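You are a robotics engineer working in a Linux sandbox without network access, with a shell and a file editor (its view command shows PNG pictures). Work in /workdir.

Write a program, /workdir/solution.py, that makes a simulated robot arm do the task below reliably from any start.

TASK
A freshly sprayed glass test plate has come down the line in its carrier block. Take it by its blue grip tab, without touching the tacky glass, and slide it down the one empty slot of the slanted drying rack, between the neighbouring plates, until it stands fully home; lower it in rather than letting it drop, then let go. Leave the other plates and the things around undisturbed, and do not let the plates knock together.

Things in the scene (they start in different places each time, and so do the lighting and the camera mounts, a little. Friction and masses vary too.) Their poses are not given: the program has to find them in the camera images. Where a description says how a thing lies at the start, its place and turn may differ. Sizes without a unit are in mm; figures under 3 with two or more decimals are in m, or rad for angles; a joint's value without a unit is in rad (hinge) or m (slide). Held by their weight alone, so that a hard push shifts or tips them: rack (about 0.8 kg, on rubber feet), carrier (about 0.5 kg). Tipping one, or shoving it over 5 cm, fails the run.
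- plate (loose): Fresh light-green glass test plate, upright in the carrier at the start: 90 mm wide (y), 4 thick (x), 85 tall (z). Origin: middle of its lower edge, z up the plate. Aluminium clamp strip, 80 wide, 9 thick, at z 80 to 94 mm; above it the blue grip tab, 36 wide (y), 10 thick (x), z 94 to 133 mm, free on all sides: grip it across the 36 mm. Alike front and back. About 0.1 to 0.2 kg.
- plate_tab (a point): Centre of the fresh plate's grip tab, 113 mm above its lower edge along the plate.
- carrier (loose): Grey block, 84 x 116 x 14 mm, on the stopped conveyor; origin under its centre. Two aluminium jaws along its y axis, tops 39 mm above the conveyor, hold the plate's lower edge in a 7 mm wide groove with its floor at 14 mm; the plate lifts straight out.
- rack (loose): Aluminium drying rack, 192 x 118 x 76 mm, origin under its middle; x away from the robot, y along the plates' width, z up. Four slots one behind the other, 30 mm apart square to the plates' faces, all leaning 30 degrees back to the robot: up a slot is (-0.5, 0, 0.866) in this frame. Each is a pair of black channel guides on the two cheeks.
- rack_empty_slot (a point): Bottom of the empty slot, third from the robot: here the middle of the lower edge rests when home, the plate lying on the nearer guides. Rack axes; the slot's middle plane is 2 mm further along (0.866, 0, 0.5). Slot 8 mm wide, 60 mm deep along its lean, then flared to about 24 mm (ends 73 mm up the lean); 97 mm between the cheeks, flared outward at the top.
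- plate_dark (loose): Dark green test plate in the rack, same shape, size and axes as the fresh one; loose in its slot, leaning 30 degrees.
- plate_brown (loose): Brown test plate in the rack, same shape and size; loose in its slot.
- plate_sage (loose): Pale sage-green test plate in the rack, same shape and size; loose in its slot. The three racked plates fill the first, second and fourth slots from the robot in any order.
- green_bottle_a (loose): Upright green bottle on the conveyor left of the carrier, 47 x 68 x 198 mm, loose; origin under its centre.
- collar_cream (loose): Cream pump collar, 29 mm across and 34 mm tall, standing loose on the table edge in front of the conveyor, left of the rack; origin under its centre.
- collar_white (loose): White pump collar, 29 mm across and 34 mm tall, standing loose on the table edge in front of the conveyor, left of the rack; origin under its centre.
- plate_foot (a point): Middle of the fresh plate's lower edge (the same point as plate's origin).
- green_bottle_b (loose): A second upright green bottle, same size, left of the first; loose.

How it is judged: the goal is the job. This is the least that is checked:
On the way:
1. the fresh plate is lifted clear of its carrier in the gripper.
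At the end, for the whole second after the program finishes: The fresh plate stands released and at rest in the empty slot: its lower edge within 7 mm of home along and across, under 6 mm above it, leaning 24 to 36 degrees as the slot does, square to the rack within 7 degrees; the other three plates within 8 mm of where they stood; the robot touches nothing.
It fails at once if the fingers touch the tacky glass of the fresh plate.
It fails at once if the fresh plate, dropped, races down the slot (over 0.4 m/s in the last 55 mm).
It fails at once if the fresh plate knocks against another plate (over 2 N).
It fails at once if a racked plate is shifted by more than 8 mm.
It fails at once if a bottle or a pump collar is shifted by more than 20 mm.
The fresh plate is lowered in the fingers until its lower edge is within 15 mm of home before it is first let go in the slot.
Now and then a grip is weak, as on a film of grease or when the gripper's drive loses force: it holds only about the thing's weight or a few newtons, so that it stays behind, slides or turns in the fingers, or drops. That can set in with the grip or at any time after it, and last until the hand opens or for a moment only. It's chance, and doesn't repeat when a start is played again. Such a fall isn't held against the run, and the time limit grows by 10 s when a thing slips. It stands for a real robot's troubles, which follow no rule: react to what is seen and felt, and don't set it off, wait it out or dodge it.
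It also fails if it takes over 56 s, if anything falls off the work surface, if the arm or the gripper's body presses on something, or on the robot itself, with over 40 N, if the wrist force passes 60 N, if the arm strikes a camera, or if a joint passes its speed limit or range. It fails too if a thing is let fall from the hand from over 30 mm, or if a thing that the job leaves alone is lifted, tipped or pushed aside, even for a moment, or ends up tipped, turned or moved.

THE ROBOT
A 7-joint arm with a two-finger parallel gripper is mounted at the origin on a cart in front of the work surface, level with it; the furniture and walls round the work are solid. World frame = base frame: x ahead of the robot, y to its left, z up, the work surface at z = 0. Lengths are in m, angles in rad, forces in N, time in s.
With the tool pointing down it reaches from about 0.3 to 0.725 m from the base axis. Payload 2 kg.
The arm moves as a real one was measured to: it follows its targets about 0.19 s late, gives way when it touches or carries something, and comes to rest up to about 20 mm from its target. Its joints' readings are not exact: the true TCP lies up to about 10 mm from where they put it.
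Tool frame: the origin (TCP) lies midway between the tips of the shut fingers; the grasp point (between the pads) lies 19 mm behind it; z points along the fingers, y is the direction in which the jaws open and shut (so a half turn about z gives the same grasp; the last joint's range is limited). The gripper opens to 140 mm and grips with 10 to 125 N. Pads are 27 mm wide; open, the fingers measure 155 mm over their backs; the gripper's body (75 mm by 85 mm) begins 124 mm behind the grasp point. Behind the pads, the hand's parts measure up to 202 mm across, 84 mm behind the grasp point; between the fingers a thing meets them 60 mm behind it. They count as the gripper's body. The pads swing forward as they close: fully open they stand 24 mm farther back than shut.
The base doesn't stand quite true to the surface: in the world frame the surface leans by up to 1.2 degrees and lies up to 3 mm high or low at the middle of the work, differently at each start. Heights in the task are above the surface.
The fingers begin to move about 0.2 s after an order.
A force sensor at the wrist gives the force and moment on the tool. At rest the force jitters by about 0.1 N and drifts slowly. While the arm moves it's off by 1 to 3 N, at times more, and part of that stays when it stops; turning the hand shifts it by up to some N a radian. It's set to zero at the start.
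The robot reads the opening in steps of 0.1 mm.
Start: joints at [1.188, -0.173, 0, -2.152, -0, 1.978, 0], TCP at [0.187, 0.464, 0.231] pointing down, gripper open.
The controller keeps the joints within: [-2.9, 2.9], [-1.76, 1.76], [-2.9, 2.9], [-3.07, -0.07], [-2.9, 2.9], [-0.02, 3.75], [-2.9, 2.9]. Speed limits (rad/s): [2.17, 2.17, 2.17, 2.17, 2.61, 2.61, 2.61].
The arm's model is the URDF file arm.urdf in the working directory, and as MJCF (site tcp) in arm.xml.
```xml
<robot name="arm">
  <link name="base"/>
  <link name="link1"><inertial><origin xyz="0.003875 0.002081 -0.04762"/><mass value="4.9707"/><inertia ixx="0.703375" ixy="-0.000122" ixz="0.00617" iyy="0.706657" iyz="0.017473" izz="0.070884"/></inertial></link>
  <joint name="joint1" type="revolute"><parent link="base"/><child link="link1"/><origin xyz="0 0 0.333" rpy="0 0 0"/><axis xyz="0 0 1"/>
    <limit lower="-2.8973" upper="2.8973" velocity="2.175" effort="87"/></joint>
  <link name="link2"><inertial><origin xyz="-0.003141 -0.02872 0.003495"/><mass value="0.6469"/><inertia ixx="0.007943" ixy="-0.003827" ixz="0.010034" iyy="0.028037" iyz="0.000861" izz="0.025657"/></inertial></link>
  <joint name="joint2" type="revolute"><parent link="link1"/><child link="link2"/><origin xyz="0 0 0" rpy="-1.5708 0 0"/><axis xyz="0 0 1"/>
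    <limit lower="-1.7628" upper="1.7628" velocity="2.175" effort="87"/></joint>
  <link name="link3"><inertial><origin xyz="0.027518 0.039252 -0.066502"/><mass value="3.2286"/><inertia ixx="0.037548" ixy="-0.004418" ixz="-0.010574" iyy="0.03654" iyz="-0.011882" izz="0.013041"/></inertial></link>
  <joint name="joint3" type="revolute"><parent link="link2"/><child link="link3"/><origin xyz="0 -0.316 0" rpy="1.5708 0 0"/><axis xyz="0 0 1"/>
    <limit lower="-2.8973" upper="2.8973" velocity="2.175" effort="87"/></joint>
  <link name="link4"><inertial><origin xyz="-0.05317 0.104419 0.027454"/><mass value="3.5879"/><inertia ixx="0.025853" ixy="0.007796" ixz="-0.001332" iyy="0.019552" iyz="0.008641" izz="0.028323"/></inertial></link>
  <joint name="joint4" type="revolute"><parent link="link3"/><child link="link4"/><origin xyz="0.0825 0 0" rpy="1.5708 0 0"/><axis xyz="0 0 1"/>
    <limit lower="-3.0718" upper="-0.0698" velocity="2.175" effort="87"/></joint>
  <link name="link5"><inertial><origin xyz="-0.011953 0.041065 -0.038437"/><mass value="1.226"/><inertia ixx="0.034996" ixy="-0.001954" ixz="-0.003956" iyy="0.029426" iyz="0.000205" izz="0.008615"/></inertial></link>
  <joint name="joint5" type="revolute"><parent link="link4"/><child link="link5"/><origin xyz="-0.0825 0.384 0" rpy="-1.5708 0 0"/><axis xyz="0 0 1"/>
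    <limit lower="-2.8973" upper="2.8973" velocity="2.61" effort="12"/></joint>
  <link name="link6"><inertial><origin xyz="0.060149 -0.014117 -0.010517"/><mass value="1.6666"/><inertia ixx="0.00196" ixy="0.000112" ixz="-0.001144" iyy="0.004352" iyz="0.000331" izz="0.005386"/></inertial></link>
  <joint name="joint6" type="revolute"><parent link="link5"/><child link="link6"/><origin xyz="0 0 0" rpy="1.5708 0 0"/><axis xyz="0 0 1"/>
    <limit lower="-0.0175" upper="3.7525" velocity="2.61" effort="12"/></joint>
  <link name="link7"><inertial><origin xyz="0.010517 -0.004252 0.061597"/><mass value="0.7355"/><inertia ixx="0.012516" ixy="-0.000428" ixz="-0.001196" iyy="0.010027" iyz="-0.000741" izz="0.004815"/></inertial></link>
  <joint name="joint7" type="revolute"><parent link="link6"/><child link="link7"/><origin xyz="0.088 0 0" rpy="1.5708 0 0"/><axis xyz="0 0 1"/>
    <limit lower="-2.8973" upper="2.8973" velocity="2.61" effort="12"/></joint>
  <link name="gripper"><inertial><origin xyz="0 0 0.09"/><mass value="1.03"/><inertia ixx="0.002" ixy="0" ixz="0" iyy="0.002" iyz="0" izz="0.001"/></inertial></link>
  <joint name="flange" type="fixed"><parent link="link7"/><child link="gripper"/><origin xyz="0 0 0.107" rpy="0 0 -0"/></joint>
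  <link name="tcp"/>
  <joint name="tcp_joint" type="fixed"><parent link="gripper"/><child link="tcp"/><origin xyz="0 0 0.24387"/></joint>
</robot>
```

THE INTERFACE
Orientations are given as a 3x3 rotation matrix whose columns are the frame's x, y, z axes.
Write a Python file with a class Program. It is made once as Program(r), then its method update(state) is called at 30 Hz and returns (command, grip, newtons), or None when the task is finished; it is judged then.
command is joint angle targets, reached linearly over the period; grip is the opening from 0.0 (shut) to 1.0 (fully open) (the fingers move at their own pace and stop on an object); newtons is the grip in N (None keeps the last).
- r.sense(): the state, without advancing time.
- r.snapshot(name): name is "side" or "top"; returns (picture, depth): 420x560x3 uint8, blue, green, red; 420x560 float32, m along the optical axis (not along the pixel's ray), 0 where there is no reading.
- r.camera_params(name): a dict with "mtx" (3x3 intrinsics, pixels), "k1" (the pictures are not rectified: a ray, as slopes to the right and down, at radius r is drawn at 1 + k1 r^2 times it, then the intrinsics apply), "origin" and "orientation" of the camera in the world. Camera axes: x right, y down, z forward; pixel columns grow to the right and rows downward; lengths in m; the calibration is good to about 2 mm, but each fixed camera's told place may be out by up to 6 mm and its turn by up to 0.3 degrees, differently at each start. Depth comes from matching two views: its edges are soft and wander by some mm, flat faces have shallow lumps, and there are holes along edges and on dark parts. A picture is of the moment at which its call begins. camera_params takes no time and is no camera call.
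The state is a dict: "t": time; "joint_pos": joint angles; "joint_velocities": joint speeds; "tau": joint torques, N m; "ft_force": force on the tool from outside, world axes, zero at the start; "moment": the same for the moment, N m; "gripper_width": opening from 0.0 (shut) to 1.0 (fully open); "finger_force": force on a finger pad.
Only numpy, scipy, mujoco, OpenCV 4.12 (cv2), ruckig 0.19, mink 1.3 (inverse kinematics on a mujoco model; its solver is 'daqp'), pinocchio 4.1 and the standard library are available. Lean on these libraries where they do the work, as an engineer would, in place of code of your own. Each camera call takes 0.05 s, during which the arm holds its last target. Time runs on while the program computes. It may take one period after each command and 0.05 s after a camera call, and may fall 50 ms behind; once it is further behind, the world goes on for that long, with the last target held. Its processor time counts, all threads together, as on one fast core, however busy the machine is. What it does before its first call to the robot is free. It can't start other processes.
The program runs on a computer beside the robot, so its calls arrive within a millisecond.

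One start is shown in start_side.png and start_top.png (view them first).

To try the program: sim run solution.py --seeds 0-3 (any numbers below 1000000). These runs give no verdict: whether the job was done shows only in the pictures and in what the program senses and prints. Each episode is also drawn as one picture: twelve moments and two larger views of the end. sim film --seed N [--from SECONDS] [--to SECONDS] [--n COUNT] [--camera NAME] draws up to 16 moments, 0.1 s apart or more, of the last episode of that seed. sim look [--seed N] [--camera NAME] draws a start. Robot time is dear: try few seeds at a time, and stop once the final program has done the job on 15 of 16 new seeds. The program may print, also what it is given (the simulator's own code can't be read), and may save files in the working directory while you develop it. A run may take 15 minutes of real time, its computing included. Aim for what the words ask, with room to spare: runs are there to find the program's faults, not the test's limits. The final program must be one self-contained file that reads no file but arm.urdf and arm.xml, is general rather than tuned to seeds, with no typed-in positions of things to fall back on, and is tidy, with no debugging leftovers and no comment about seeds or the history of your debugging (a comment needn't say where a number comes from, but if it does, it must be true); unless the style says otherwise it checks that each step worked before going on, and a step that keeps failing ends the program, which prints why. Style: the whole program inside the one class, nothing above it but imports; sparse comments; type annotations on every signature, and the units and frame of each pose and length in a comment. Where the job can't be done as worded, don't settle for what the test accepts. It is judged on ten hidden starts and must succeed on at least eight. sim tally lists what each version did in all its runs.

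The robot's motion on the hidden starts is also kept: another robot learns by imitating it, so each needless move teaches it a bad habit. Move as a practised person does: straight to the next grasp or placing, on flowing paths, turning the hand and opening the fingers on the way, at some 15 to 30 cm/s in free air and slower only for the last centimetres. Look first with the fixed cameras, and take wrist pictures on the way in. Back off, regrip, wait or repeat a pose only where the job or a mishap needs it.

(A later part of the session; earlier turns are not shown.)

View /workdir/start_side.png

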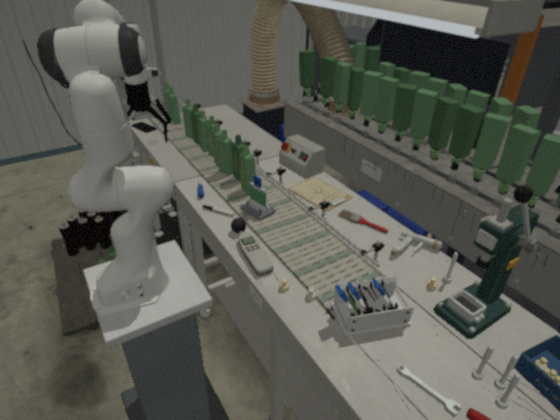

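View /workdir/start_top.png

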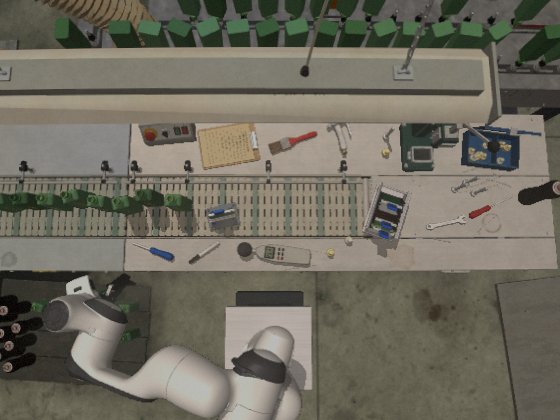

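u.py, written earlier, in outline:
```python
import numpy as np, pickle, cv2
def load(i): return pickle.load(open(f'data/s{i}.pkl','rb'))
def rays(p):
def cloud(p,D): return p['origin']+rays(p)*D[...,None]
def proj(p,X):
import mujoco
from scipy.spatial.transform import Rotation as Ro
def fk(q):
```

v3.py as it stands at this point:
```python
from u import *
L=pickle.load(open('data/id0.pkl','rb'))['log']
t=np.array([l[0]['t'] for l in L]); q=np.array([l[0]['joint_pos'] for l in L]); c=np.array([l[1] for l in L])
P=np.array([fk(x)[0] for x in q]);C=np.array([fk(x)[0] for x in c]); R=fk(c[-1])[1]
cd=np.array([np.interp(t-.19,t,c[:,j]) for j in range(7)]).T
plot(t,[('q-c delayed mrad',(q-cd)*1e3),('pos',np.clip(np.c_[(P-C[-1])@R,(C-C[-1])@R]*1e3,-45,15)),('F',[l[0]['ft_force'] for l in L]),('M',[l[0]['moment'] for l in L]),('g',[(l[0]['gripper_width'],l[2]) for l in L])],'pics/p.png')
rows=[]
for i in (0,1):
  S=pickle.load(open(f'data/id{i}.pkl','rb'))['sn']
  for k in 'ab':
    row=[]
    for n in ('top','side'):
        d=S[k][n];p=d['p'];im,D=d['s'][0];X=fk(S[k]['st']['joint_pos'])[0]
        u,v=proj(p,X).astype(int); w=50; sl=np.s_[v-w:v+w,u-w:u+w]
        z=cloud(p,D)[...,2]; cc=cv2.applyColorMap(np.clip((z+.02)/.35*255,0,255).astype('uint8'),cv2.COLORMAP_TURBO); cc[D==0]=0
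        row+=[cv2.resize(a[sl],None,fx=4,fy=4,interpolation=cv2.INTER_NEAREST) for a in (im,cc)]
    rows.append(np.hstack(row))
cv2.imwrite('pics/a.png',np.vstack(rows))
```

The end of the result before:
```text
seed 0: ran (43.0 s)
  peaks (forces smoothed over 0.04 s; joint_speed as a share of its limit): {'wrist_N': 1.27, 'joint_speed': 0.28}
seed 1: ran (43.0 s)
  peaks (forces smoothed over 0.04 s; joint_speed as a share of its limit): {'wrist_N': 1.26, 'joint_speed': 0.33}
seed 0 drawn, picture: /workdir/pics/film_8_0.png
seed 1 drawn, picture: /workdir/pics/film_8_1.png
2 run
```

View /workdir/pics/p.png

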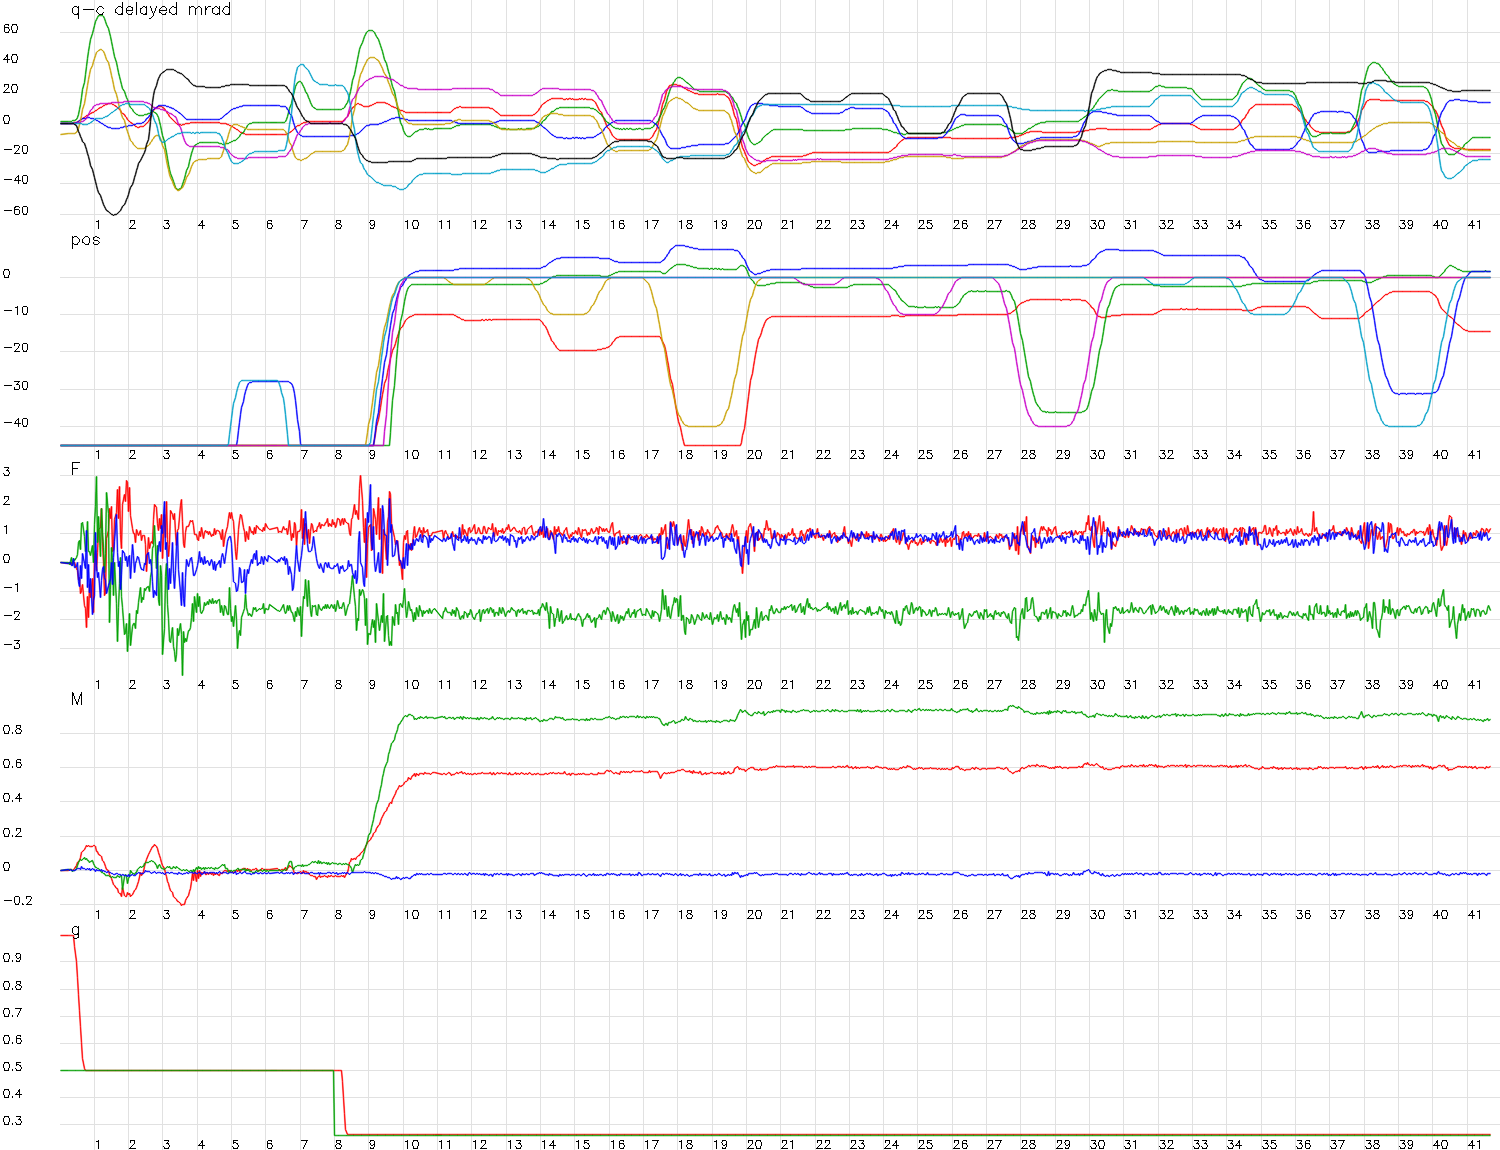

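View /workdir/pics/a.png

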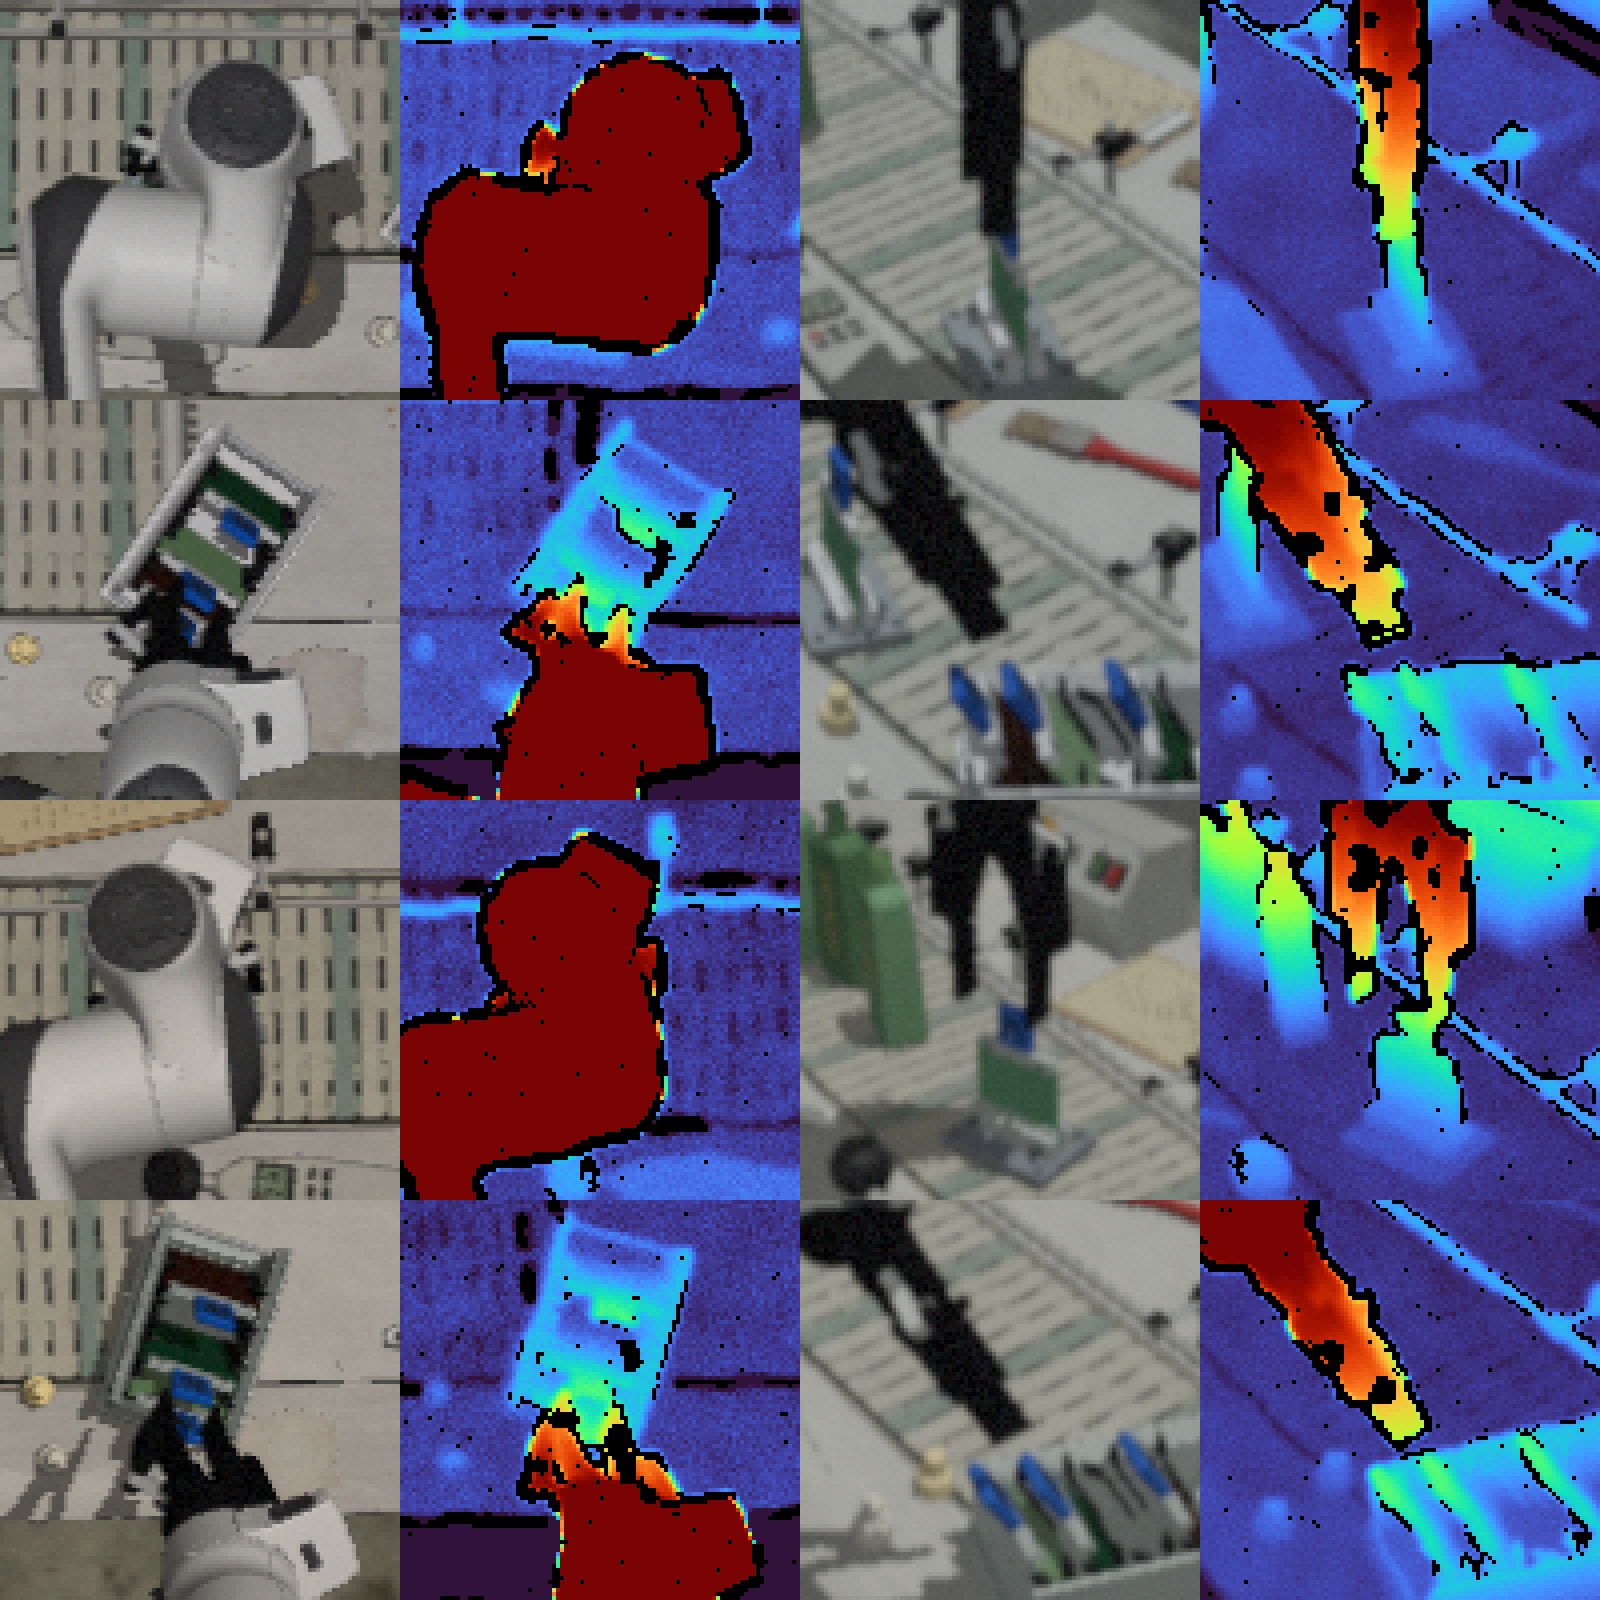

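```bash
cd /workdir; cat > v4.py <<'E'
from u import *
from scipy.optimize import least_squares
import os
D=[]
for i in (0,1):
    L=pickle.load(open(f'data/id{i}.pkl','rb'))['log'][2:]
    t=np.array([l[0]['t'] for l in L]); q=np.array([l[0]['joint_pos'] for l in L]); c=np.array([l[1] for l in L]); v=np.array([l[0]['joint_velocities'] for l in L]); tau=np.array([l[0]['tau'] for l in L])
    a=np.gradient(v,t,axis=0); Js=[];G=[];Ma=[]
    for k in range(len(t)):
        Dd.qpos[:]=q[k];Dd.qvel[:]=0;mujoco.mj_forward(M,Dd);J=np.zeros((6,7));mujoco.mj_jacBody(M,Dd,J[:3],J[3:],M.body('gripper').id);Js.append(J);G.append(Dd.qfrc_bias.copy()); r=np.zeros(7); mujoco.mj_mulM(M,Dd,r,a[k]);Ma.append(r)
    D.append((t,q,c,v,tau,np.array(Js),np.array(G),np.array(Ma)))
    print(np.unique(np.round(np.diff(t),3)), q[-10:].std(0)*1e3)
Kq=np.array([40,30,50,25,35,25,10.]);Dq=np.array([4,6,5,5,3,2,1.])
for kx in (400,750):
 for dl in (.033,.05,.067,.083,.1,.12):
  out=[]
  for t,q,c,v,tau,J,G,Ma in D:
    cd=np.array([np.interp(t-dl,t,c[:,j]) for j in range(7)]).T
    K=np.diag(Kq)+np.einsum('nij,i,nik->njk',J,[kx]*3+[15]*3,J);B=np.diag(Dq)+np.einsum('nij,i,nik->njk',J,[37]*3+[2]*3,J)
    u=np.einsum('njk,nk->nj',K,cd-q)-np.einsum('njk,nk->nj',B,v)-Ma
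    o=[]
    for j in range(7):
        m=abs(v[:,j])>.015;A=np.c_[np.sign(v[m,j]),v[m,j],np.ones(m.sum())];x=np.linalg.lstsq(A,u[m,j],rcond=None)[0];o.append([*x,np.std(A@x-u[m,j])])
    out.append(np.array(o).T)
    if kx==400 and dl==.067: plot(t,[(str(j),np.c_[u[:,j],(tau-G-Ma)[:,j],np.clip(v[:,j]*20,-1,1)]) for j in range(7)],'pics/p.png',H=190)
  print(kx,dl,out[0][3],out[1][3])
  if dl in(.05,.067,): print(np.hstack(out)[:3])
E
python v4.py
```

View /workdir/pics/p.png

```text
[0.03 0.23] [0.01 0.01 0.01 0.01 0.01 0.03 0.01]
[0.03 0.23] [0.01 0.01 0.01 0.01 0.01 0.02 0.01]
400 0.033 [0.89 0.43 1.21 0.43 0.19 0.23 0.28] [0.87 0.67 1.43 0.55 0.25 0.24 0.22]
400 0.05 [0.63 0.34 0.87 0.32 0.14 0.21 0.2 ] [0.59 0.55 1.02 0.39 0.18 0.23 0.16]
[[ 0.71  0.78  0.81  1.02  0.83  0.61  0.3   0.65  0.89  0.92  0.99  0.82  0.64  0.43]
 [ 8.58  4.24  8.79  2.3   2.48  1.6   1.76  8.81  3.77  8.22  2.26  2.28  1.38  1.08]
 [-0.19 -1.42  0.13  1.94  0.11  0.59  0.13 -0.26 -1.38  0.29  1.86  0.11  0.57  0.13]]
400 0.067 [0.36 0.26 0.53 0.2  0.08 0.2  0.13] [0.32 0.44 0.62 0.23 0.1  0.21 0.1 ]
[[ 0.75  0.76  0.79  0.93  0.83  0.62  0.32  0.72  0.85  0.9   0.9   0.82  0.64  0.41]
 [ 5.73  3.5   6.14  2.08  1.83  1.22  1.25  5.76  3.02  5.57  2.22  1.68  1.04  0.81]
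 [-0.13 -1.42  0.23  1.91  0.12  0.59  0.09 -0.18 -1.36  0.41  1.83  0.12  0.57  0.08]]
400 0.083 [0.15 0.19 0.24 0.11 0.04 0.2  0.06] [0.13 0.35 0.31 0.1  0.05 0.21 0.05]
400 0.1 [0.14 0.14 0.17 0.09 0.03 0.2  0.02] [0.18 0.28 0.28 0.13 0.02 0.21 0.02]
400 0.12 [0.37 0.15 0.49 0.19 0.07 0.2  0.09] [0.4  0.25 0.63 0.3  0.09 0.21 0.08]
750 0.033 [2.5  1.2  3.13 1.15 0.59 0.57 0.28] [2.29 1.65 4.1  1.47 0.58 0.82 0.22]
750 0.05 [2.08 1.06 2.58 0.97 0.51 0.54 0.2 ] [1.85 1.48 3.38 1.23 0.49 0.76 0.16]
[[ 0.74  1.13  0.98  2.13  1.08  0.74  0.3   0.41  1.61  1.22  2.    0.85  0.93  0.43]
 [22.22  8.96 24.63  4.79  2.51 -0.41  1.76 24.93  6.86 22.23  3.64  3.53 -1.78  1.08]
 [-0.77 -2.19 -0.24  3.38 -0.06  0.78  0.13 -0.92 -2.17 -0.11  3.24 -0.08  0.82  0.13]]
750 0.067 [1.67 0.93 2.02 0.8  0.43 0.51 0.13] [1.41 1.31 2.67 0.99 0.39 0.71 0.1 ]
[[ 0.8   1.1   0.95  1.98  1.05  0.74  0.32  0.53  1.52  1.2   1.86  0.84  0.92  0.41]
 [17.88  7.92 20.46  4.51  1.84 -0.66  1.25 20.03  5.87 18.13  3.7   2.76 -1.93  0.81]
 [-0.64 -2.18 -0.06  3.33 -0.03  0.78  0.09 -0.77 -2.14  0.09  3.18 -0.05  0.82  0.08]]
750 0.083 [1.32 0.81 1.53 0.64 0.36 0.47 0.06] [1.05 1.16 2.06 0.78 0.31 0.65 0.05]
750 0.1 [0.97 0.68 1.02 0.49 0.29 0.44 0.02] [0.69 1.02 1.41 0.58 0.22 0.6  0.02]
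750 0.12 [0.62 0.56 0.49 0.35 0.21 0.41 0.09] [0.37 0.86 0.76 0.42 0.14 0.53 0.08]
```

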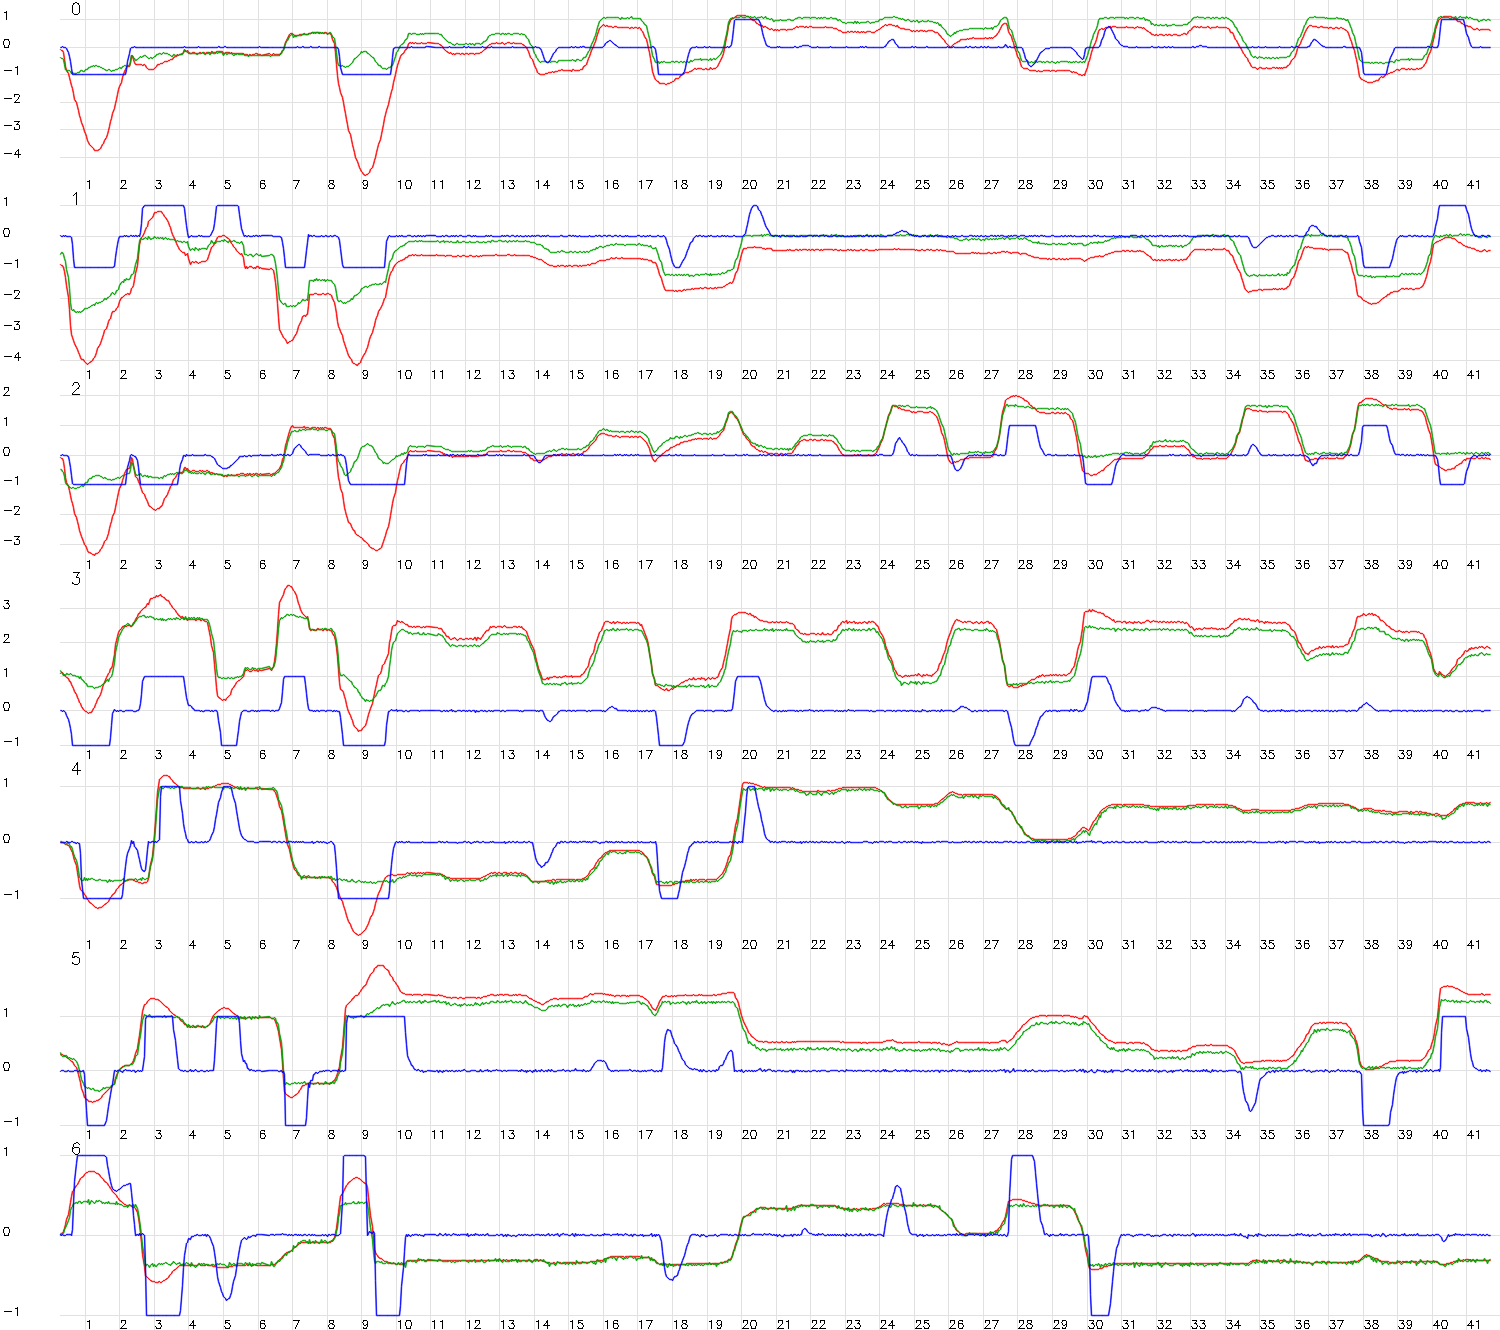

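```bash
cd /workdir; cat > head.py <<'E'
from types import SimpleNamespace
from typing import Any, Callable, Generator, Iterator, Optional, Sequence

import cv2
import mujoco
import numpy as np
from scipy.spatial.transform import Rotation


class Program:
    """Takes the fresh plate out of its carrier and lowers it into the rack's empty slot.

    Units are m, rad, N and s. A pose is a 4x4 matrix. "World" is the base frame as the joint
    readings give it; "as seen" is the world as one camera's calibration gives it, which differs
    by several mm. So the hand and the held plate are measured by the camera that saw their target.
    """

    CAMERAS = ("side", "top")

    # Boxes as (low corner, high corner), m, plate frame.
    GLASS = ((-0.002, -0.045, 0.0), (0.002, 0.045, 0.085))
    STRIP = ((-0.0045, -0.040, 0.080), (0.0045, 0.040, 0.094))
    TAB = ((-0.005, -0.018, 0.094), (0.005, 0.018, 0.133))
    BARE_GLASS = ((-0.002, -0.045, 0.0), (0.002, 0.045, 0.080))

    LEAN = np.radians(30)
    SLOT_PITCH = 0.030 / np.cos(LEAN)  # m along the rack's x
    SLOT_FLOOR = 0.010  # m above the surface
    GROOVE_FLOOR = 0.014  # m above the surface
    GROOVE_DEPTH = 0.025  # m

E
cat > vis.py <<'E'
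    # ---- geometry ----

    @staticmethod
    def _pose(position: Sequence[float] = (0, 0, 0), turn: Sequence[float] = (0, 0, 0)) -> np.ndarray:
        """Pose from a position (m) and a rotation vector (rad), both in the parent frame."""
        pose = np.eye(4)
        pose[:3, :3] = cv2.Rodrigues(np.array(turn, float))[0]
        pose[:3, 3] = position
        return pose

    @staticmethod
    def _apply(pose: np.ndarray, points: Any) -> np.ndarray:
        """Points (m) taken from the pose's own frame to its parent frame."""
        return np.asarray(points) @ pose[:3, :3].T + pose[:3, 3]

    def _corners(self, pose: np.ndarray, box: Sequence) -> np.ndarray:
        """The eight corners (m, parent frame) of a box given in the pose's frame."""
        high = (np.arange(8)[:, None] >> np.arange(3)) & 1
        return self._apply(pose, np.where(high, box[1], box[0]))

    # ---- vision ----

    def _camera(self, name: str) -> SimpleNamespace:
        """Calibration, with each pixel's ray (world axes, per m of depth)."""
        camera = SimpleNamespace(**self.robot.camera_params(name))
        drawn = (np.mgrid[:420, :560][::-1].transpose(1, 2, 0) - camera.mtx[:2, 2]) / np.diag(camera.mtx)[:2]
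        slopes = drawn
        for _ in range(3):
            slopes = drawn / (1 + camera.k1 * (slopes[..., :1] ** 2 + slopes[..., 1:] ** 2))
        camera.rays = slopes @ camera.orientation[:, :2].T + camera.orientation[:, 2]
        return camera

    def _look(self, name: str) -> SimpleNamespace:
        """A picture with its colour cues and the hand's pose (world) and opening (m) at that moment."""
        state = self.robot.sense()
        picture, depth = self.robot.snapshot(name)
        b, g, r = cv2.split(picture.astype(np.float32))
        return SimpleNamespace(
            name=name, camera=self.cameras[name], depth=depth,
            blue=np.maximum(b - (g + r) / 2, 0), green=g - 0.65 * r - 0.35 * b, grey=(b + g + r) / 3,
            hand=self._tcp(state["joint_pos"]), opening=state["gripper_width"] * self.STROKE)

    @staticmethod
    def _points(view: SimpleNamespace, where: Any) -> np.ndarray:
        """Depth readings at the chosen pixels as points (m, as seen)."""
        return view.camera.origin + view.camera.rays[where] * view.depth[where][..., None]

    @staticmethod
    def _project(view: SimpleNamespace, points: np.ndarray) -> np.ndarray:
        """Pixels (column, row) of points (m, as seen)."""
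        camera = view.camera
        local = (points - camera.origin) @ camera.orientation
        slopes = local[:, :2] / local[:, 2:]
        slopes *= 1 + camera.k1 * (slopes ** 2).sum(1, keepdims=True)
        return slopes * np.diag(camera.mtx)[:2] + camera.mtx[:2, 2]

    def _window(self, view: SimpleNamespace, solids: list, margin: int) -> tuple:
        """Picture slices round the solids (corner points, m, as seen), with a margin in pixels."""
        pixels = self._project(view, np.vstack(solids))
        size = np.array(view.depth.shape[::-1])
        low = np.clip(pixels.min(0).astype(int) - margin, 0, size - 1)
        high = np.clip(pixels.max(0).astype(int) + margin + 2, low + 1, size)
        return np.s_[low[1]:high[1], low[0]:high[0]]

    def _outline(self, view: SimpleNamespace, window: tuple, solids: list, hidden_by: Sequence = ()) -> np.ndarray:
        """Share of each pixel that convex solids (corner points, m, as seen) cover."""
        rows, columns = view.depth[window].shape
        fine = np.zeros((4 * rows, 4 * columns), np.uint8)
        for shade, group in ((255, solids), (0, hidden_by)):
            for solid in group:
                pixels = 4 * (self._project(view, solid) - (window[1].start, window[0].start)) + 1.5
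                cv2.fillConvexPoly(fine, cv2.convexHull(np.rint(16 * pixels).astype(np.int32)), shade, shift=4)
        cover = cv2.resize(fine, (columns, rows), interpolation=cv2.INTER_AREA)
        return cv2.GaussianBlur(cover.astype(np.float32) / 255, (0, 0), 0.8)

    @staticmethod
    def _mismatch(cue: np.ndarray, cover: np.ndarray, behind: Any = 0.0) -> np.ndarray:
        """What is left of a cue once an evenly coloured shape in front of a background explains it."""
        own = cue - (1 - cover) * behind
        strength = max((own * cover).sum() / ((cover ** 2).sum() + 1e-6), 10.0)
        return (own - strength * cover).ravel()

    @staticmethod
    def _fit(residual: Callable, start: np.ndarray, spread: np.ndarray, step: np.ndarray,
             rounds: int = 6) -> np.ndarray:
        """Robust Gauss-Newton with a zero-mean prior; the wide difference steps suit drawn outlines."""
        x = np.array(start, float)
        for _ in range(rounds):
            error = residual(x)
            slope = np.array([residual(x + d) - residual(x - d) for d in np.diag(step)]) / (2 * step[:, None])
            weighted = slope / np.sqrt(1 + error ** 2)
            x -= np.linalg.solve(weighted @ slope.T + np.diag(spread ** -2), weighted @ error + x / spread ** 2)
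        return x

    def _surface(self, view: SimpleNamespace) -> np.ndarray:
        """Pose (as seen) of a frame whose xy plane is the work surface within the arm's reach."""
        points = self._points(view, np.s_[::2, ::2]).reshape(-1, 3)
        reach = np.hypot(points[:, 0], points[:, 1])
        points = points[(abs(points[:, 2]) < 0.035) & (points[:, 0] > 0.3) & (reach < 0.85)]
        terms = np.c_[points[:, :2], np.ones(len(points))]
        inliers = np.ones(len(points), bool)
        for band in (0.015, 0.009, 0.007, 0.007, 0.007):
            plane = np.linalg.lstsq(terms[inliers], points[inliers, 2], rcond=None)[0]
            inliers = abs(terms @ plane - points[:, 2]) < band
        return self._pose((0, 0, plane[2]), (plane[1], -plane[0], 0))

    def _spot(self, view: SimpleNamespace) -> tuple:
        """Rough (x, y, yaw) of the fresh plate and of the empty slot's bottom: m, rad, surface frame."""
        points = self._apply(np.linalg.inv(self.surface[view.name]), self._points(view, np.s_[:]))
        height = points[..., 2]
        near = (np.hypot(points[..., 0], points[..., 1]) < 0.85) & (points[..., 0] > 0.2)
        blue = (view.blue > 0.4 * view.grey) & (view.blue > 15)
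        tabs = blue & near & (height > 0.07) & (height < 0.17)
        count, labels = cv2.connectedComponents(cv2.dilate(tabs.astype(np.uint8), np.ones((19, 19))))
        groups = sorted((points[tabs & (labels == i)][:, :2] for i in range(1, count)), key=len)
        if len(groups) < 2 or len(groups[-2]) < 6 or len(groups[-1]) < 80:
            raise RuntimeError("cannot find the blue tabs of the fresh plate and of the rack")
        centre = np.median(groups[-2], axis=0)
        ridge = (np.linalg.norm(points[..., :2] - centre, axis=-1) < 0.05) & (height > 0.065) & (height < 0.16)
        across = np.linalg.eigh(np.cov(points[ridge][:, :2].T))[1][:, 0]
        row = np.linalg.eigh(np.cov(groups[-1].T))[1][:, 1]
        middle = groups[-1].mean(0)
        row *= np.sign(row @ middle)
        to_slot = np.percentile((groups[-1] - middle) @ row, (2, 98)).mean() + self.SLOT_PITCH / 2
        slot = middle + row * (to_slot + 0.113 * np.sin(self.LEAN))
        return np.r_[centre, np.arctan(across[1] / across[0])], np.r_[slot, np.arctan2(row[1], row[0])]

    def _locate(self, views: dict, guess: np.ndarray, rest: np.ndarray, parts: Callable) -> dict:
        """Pose, as each camera sees it, of a thing that stands on the surface.

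        guess is (x, y, yaw) in the surface frame, rest the thing's pose in the frame so placed.
        """
        def pose(i: int, x: np.ndarray) -> np.ndarray:
            place = self._pose((*(guess[:2] + x[2 * i:2 * i + 2]), 0), (0, 0, guess[2] + x[4]))
            return self.surface[self.CAMERAS[i]] @ place @ rest

        def residual(x: np.ndarray) -> np.ndarray:
            return np.concatenate([
                self._mismatch(getattr(views[name], cue)[windows[i]],
                               self._outline(views[name], windows[i], solids, hidden_by)) / 6
                for i, name in enumerate(self.CAMERAS) for cue, solids, hidden_by in parts(pose(i, x))])

        start, windows = np.zeros(5), []
        for i, name in enumerate(self.CAMERAS):
            view, tabs = views[name], parts(pose(i, start))[0][1]
            shift = self._search(view, view.blue, tabs, 14)
            ray = np.vstack(tabs).mean(0) - view.camera.origin
            start[2 * i:2 * i + 2] = (shift - ray * shift[2] / ray[2])[:2]
            windows.append(self._window(view, [s for part in parts(pose(i, start)) for s in part[1]], 4))
        x = self._fit(residual, start, np.r_[[0.03] * 4, 0.2], np.r_[[0.001] * 4, 0.02])
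        return {name: pose(i, x) for i, name in enumerate(self.CAMERAS)}

    def _search(self, view: SimpleNamespace, cue: np.ndarray, solids: list, reach: int) -> np.ndarray:
        """Shift across the line of sight (m, world axes), within reach pixels, that puts solids on the cue."""
        tight, wide = self._window(view, solids, 3), self._window(view, solids, 3 + reach)
        match = cv2.matchTemplate(cue[wide], self._outline(view, tight, solids), cv2.TM_CCOEFF_NORMED)
        column, row = cv2.minMaxLoc(match)[3]
        camera = view.camera
        depth = (np.vstack(solids).mean(0) - camera.origin) @ camera.orientation[:, 2]
        return depth * (camera.rays[wide][row, column] - camera.rays[tight][0, 0])

    def _carried_parts(self, plate: np.ndarray) -> list:
        """(cue, solids, solids that hide them) of a plate in the carrier; plate is its pose as seen."""
        shown = ((*self.GLASS[0][:2], self.GROOVE_DEPTH), self.GLASS[1])
        return [("blue", [self._corners(plate, self.TAB)], []),
                ("green", [self._corners(plate, shown)], [self._corners(plate, b) for b in (self.STRIP, self.TAB)])]

    def _racked_parts(self, home: np.ndarray) -> list:
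        """The same for the three racked plates; home is the pose (as seen) of a plate in the empty slot."""
        pitch = self.SLOT_PITCH * np.array([np.cos(self.LEAN), 0, -np.sin(self.LEAN)])
        return [("blue", [self._corners(home, np.add(self.TAB, n * pitch)) for n in (-2, -1, 1)], [])]

    def _survey(self) -> None:
        self.scene = {name: self._look(name) for name in self.CAMERAS}
        self.surface = {name: self._surface(view) for name, view in self.scene.items()}
        plate, slot = self._spot(self.scene["top"])
        # Poses of the plate in the carrier and at home in the slot, as each camera sees them.
        self.stand = self._locate(self.scene, plate, self._pose((0, 0, self.GROOVE_FLOOR)), self._carried_parts)
        self.home = self._locate(self.scene, slot, self._pose((0, 0, self.SLOT_FLOOR), (0, -self.LEAN, 0)),
                                 self._racked_parts)

E
cat > t1.py <<'E'
from u import *
import time
exec(open('head.py').read()+open('vis.py').read())
class R:
    def __init__(s,d,k=0): s.d=d;s.k=k
    def sense(s): return s.d.get('state') or s.d['st']
    def snapshot(s,n): return s.d[n]['s'][s.k]
    def camera_params(s,n): return s.d[n]['p']
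def mk(d,k=0):
    p=Program.__new__(Program);p.robot=R(d,k);p.STROKE=.14
    def tcp(q):
        T=np.eye(4);T[:3,3],T[:3,:3]=fk(q);return T
    p._tcp=tcp;p.cameras={n:p._camera(n) for n in p.CAMERAS};return p
yaw=lambda T:np.degrees(np.arctan2(-T[0,1],T[1,1]))
if __name__=='__main__':
  rows=[]
  for i in range(6):
    for k in (0,1):
        p=mk(load(i),k);t=time.process_time();p._survey();t=time.process_time()-t;a,b=p._spot(p.scene['top'])
        v=p.scene['side'];F=p.home['side']@p._pose(turn=(0,p.LEAN,0));Q=p._apply(np.linalg.inv(F),p._points(v,v.depth>0))
        Q=Q[(abs(Q[:,1]+.056)<.012)&(Q[:,2]>.005)&(Q[:,2]<.045)&(Q[:,0]>-.1)&(Q[:,0]<.05)];c=np.polyfit(Q[:,0],Q[:,1],1)
        print(i,'%.2f'%t,'plate',p.stand['top'][:3,3]*1e3,(p.stand['side']-p.stand['top'])[:3,3]*1e3,'%.1f %.1f'%(np.degrees(a[2]),yaw(p.stand['top'])),'rack',p.home['top'][:3,3]*1e3,(p.home['side']-p.home['top'])[:3,3]*1e3,'%.1f %.1f cheek %.1f %.1f'%(np.degrees(b[2]),yaw(p.home['top']),np.degrees(c[0]),c[1]*1e3))
    row=[]
    for n in p.CAMERAS:
      v=p.scene[n]
      for parts in (p._carried_parts(p.stand[n]),p._racked_parts(p.home[n])):
        S=[s for q in parts for s in q[1]];c=p._project(v,np.vstack(S)).mean(0).astype(int)-(32,20)
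        im=cv2.resize(load(i)[n]['s'][1][0][c[1]:c[1]+44,c[0]:c[0]+68],None,fx=6,fy=6,interpolation=cv2.INTER_CUBIC);im=cv2.convertScaleAbs(im,alpha=1.5)
        for s in S: cv2.polylines(im,[cv2.convexHull(((p._project(v,s)-c+.5)*6).astype('int32'))],True,(0,0,255))
        row.append(im)
    rows.append(np.hstack(row))
  cv2.imwrite('pics/a.png',np.vstack(rows))
E
OMP_NUM_THREADS=1 python t1.py
```

View /workdir/pics/a.png

```text
0 0.15 plate [ 461.91 -121.18   22.7 ] [ -5.84   3.48 -11.15] -17.7 -21.3 rack [ 499.26 -417.06   15.57] [ -6.48  -2.44 -11.9 ] -34.8 -33.4 cheek -0.7 -50.4
0 0.12 plate [ 462.   -121.21   22.78] [ -5.94   3.38 -11.12] -21.3 -21.1 rack [ 499.21 -417.16   15.6 ] [ -6.76  -2.95 -11.89] -35.5 -33.6 cheek -0.2 -49.3
1 0.14 plate [506.58  73.82  13.27] [  4.33 -14.52  -1.64] 16.3 16.3 rack [ 477.52 -408.93    8.45] [  2.44 -16.36   1.47] -18.0 -17.6 cheek -1.9 -50.7
1 0.12 plate [506.34  73.84  13.28] [  4.52 -13.86  -1.65] 17.8 16.4 rack [ 477.47 -409.07    8.46] [  2.64 -15.91   1.57] -18.3 -17.8 cheek -1.2 -51.3
2 0.12 plate [516.03 -75.09  12.61] [-5.7   2.1   5.96] -16.9 -18.2 rack [ 464.1  -445.02    1.99] [-4.76  0.44  6.03] -30.4 -29.0 cheek -0.7 -50.3
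2 0.12 plate [516.15 -75.41  12.75] [-5.44  3.02  5.78] -20.5 -19.1 rack [ 463.54 -445.93    2.35] [-4.9   0.11  5.74] -30.9 -29.7 cheek -0.3 -49.3
3 0.12 plate [ 490.7  -113.75   16.66] [  3.27   6.52 -10.16] 0.1 0.9 rack [ 488.23 -413.52   12.19] [ 1.38  3.22 -9.6 ] -18.7 -18.1 cheek -1.0 -52.4
3 0.10 plate [ 490.57 -113.91   16.75] [  3.38   6.62 -10.45] 5.7 1.6 rack [ 488.39 -413.46   12.34] [ 1.21  3.37 -9.88] -18.7 -18.1 cheek -0.8 -52.8
4 0.17 plate [504.36  -3.25   8.56] [4.63 3.73 2.42] -17.2 -18.4 rack [ 540.07 -470.75    5.72] [ 6.54 -2.2   1.74] -19.5 -19.7 cheek -0.3 -52.8
4 0.16 plate [504.02  -3.94   8.58] [4.59 3.6  2.53] -15.5 -18.6 rack [ 540.01 -470.75    6.17] [ 6.46 -2.14  1.38] -21.0 -19.7 cheek -0.0 -52.5
5 0.16 plate [533.6   92.83  13.36] [-1.95  3.78  4.9 ] -7.9 -12.5 rack [ 461.64 -394.86    1.06] [-1.45 -2.51  3.98] -29.1 -26.8 cheek -0.8 -51.3
5 0.16 plate [533.69  92.9   13.52] [-1.85  3.74  4.54] -8.1 -12.4 rack [ 461.74 -394.53    1.14] [-0.93 -1.71  3.99] -28.8 -26.5 cheek -1.7 -52.7
```

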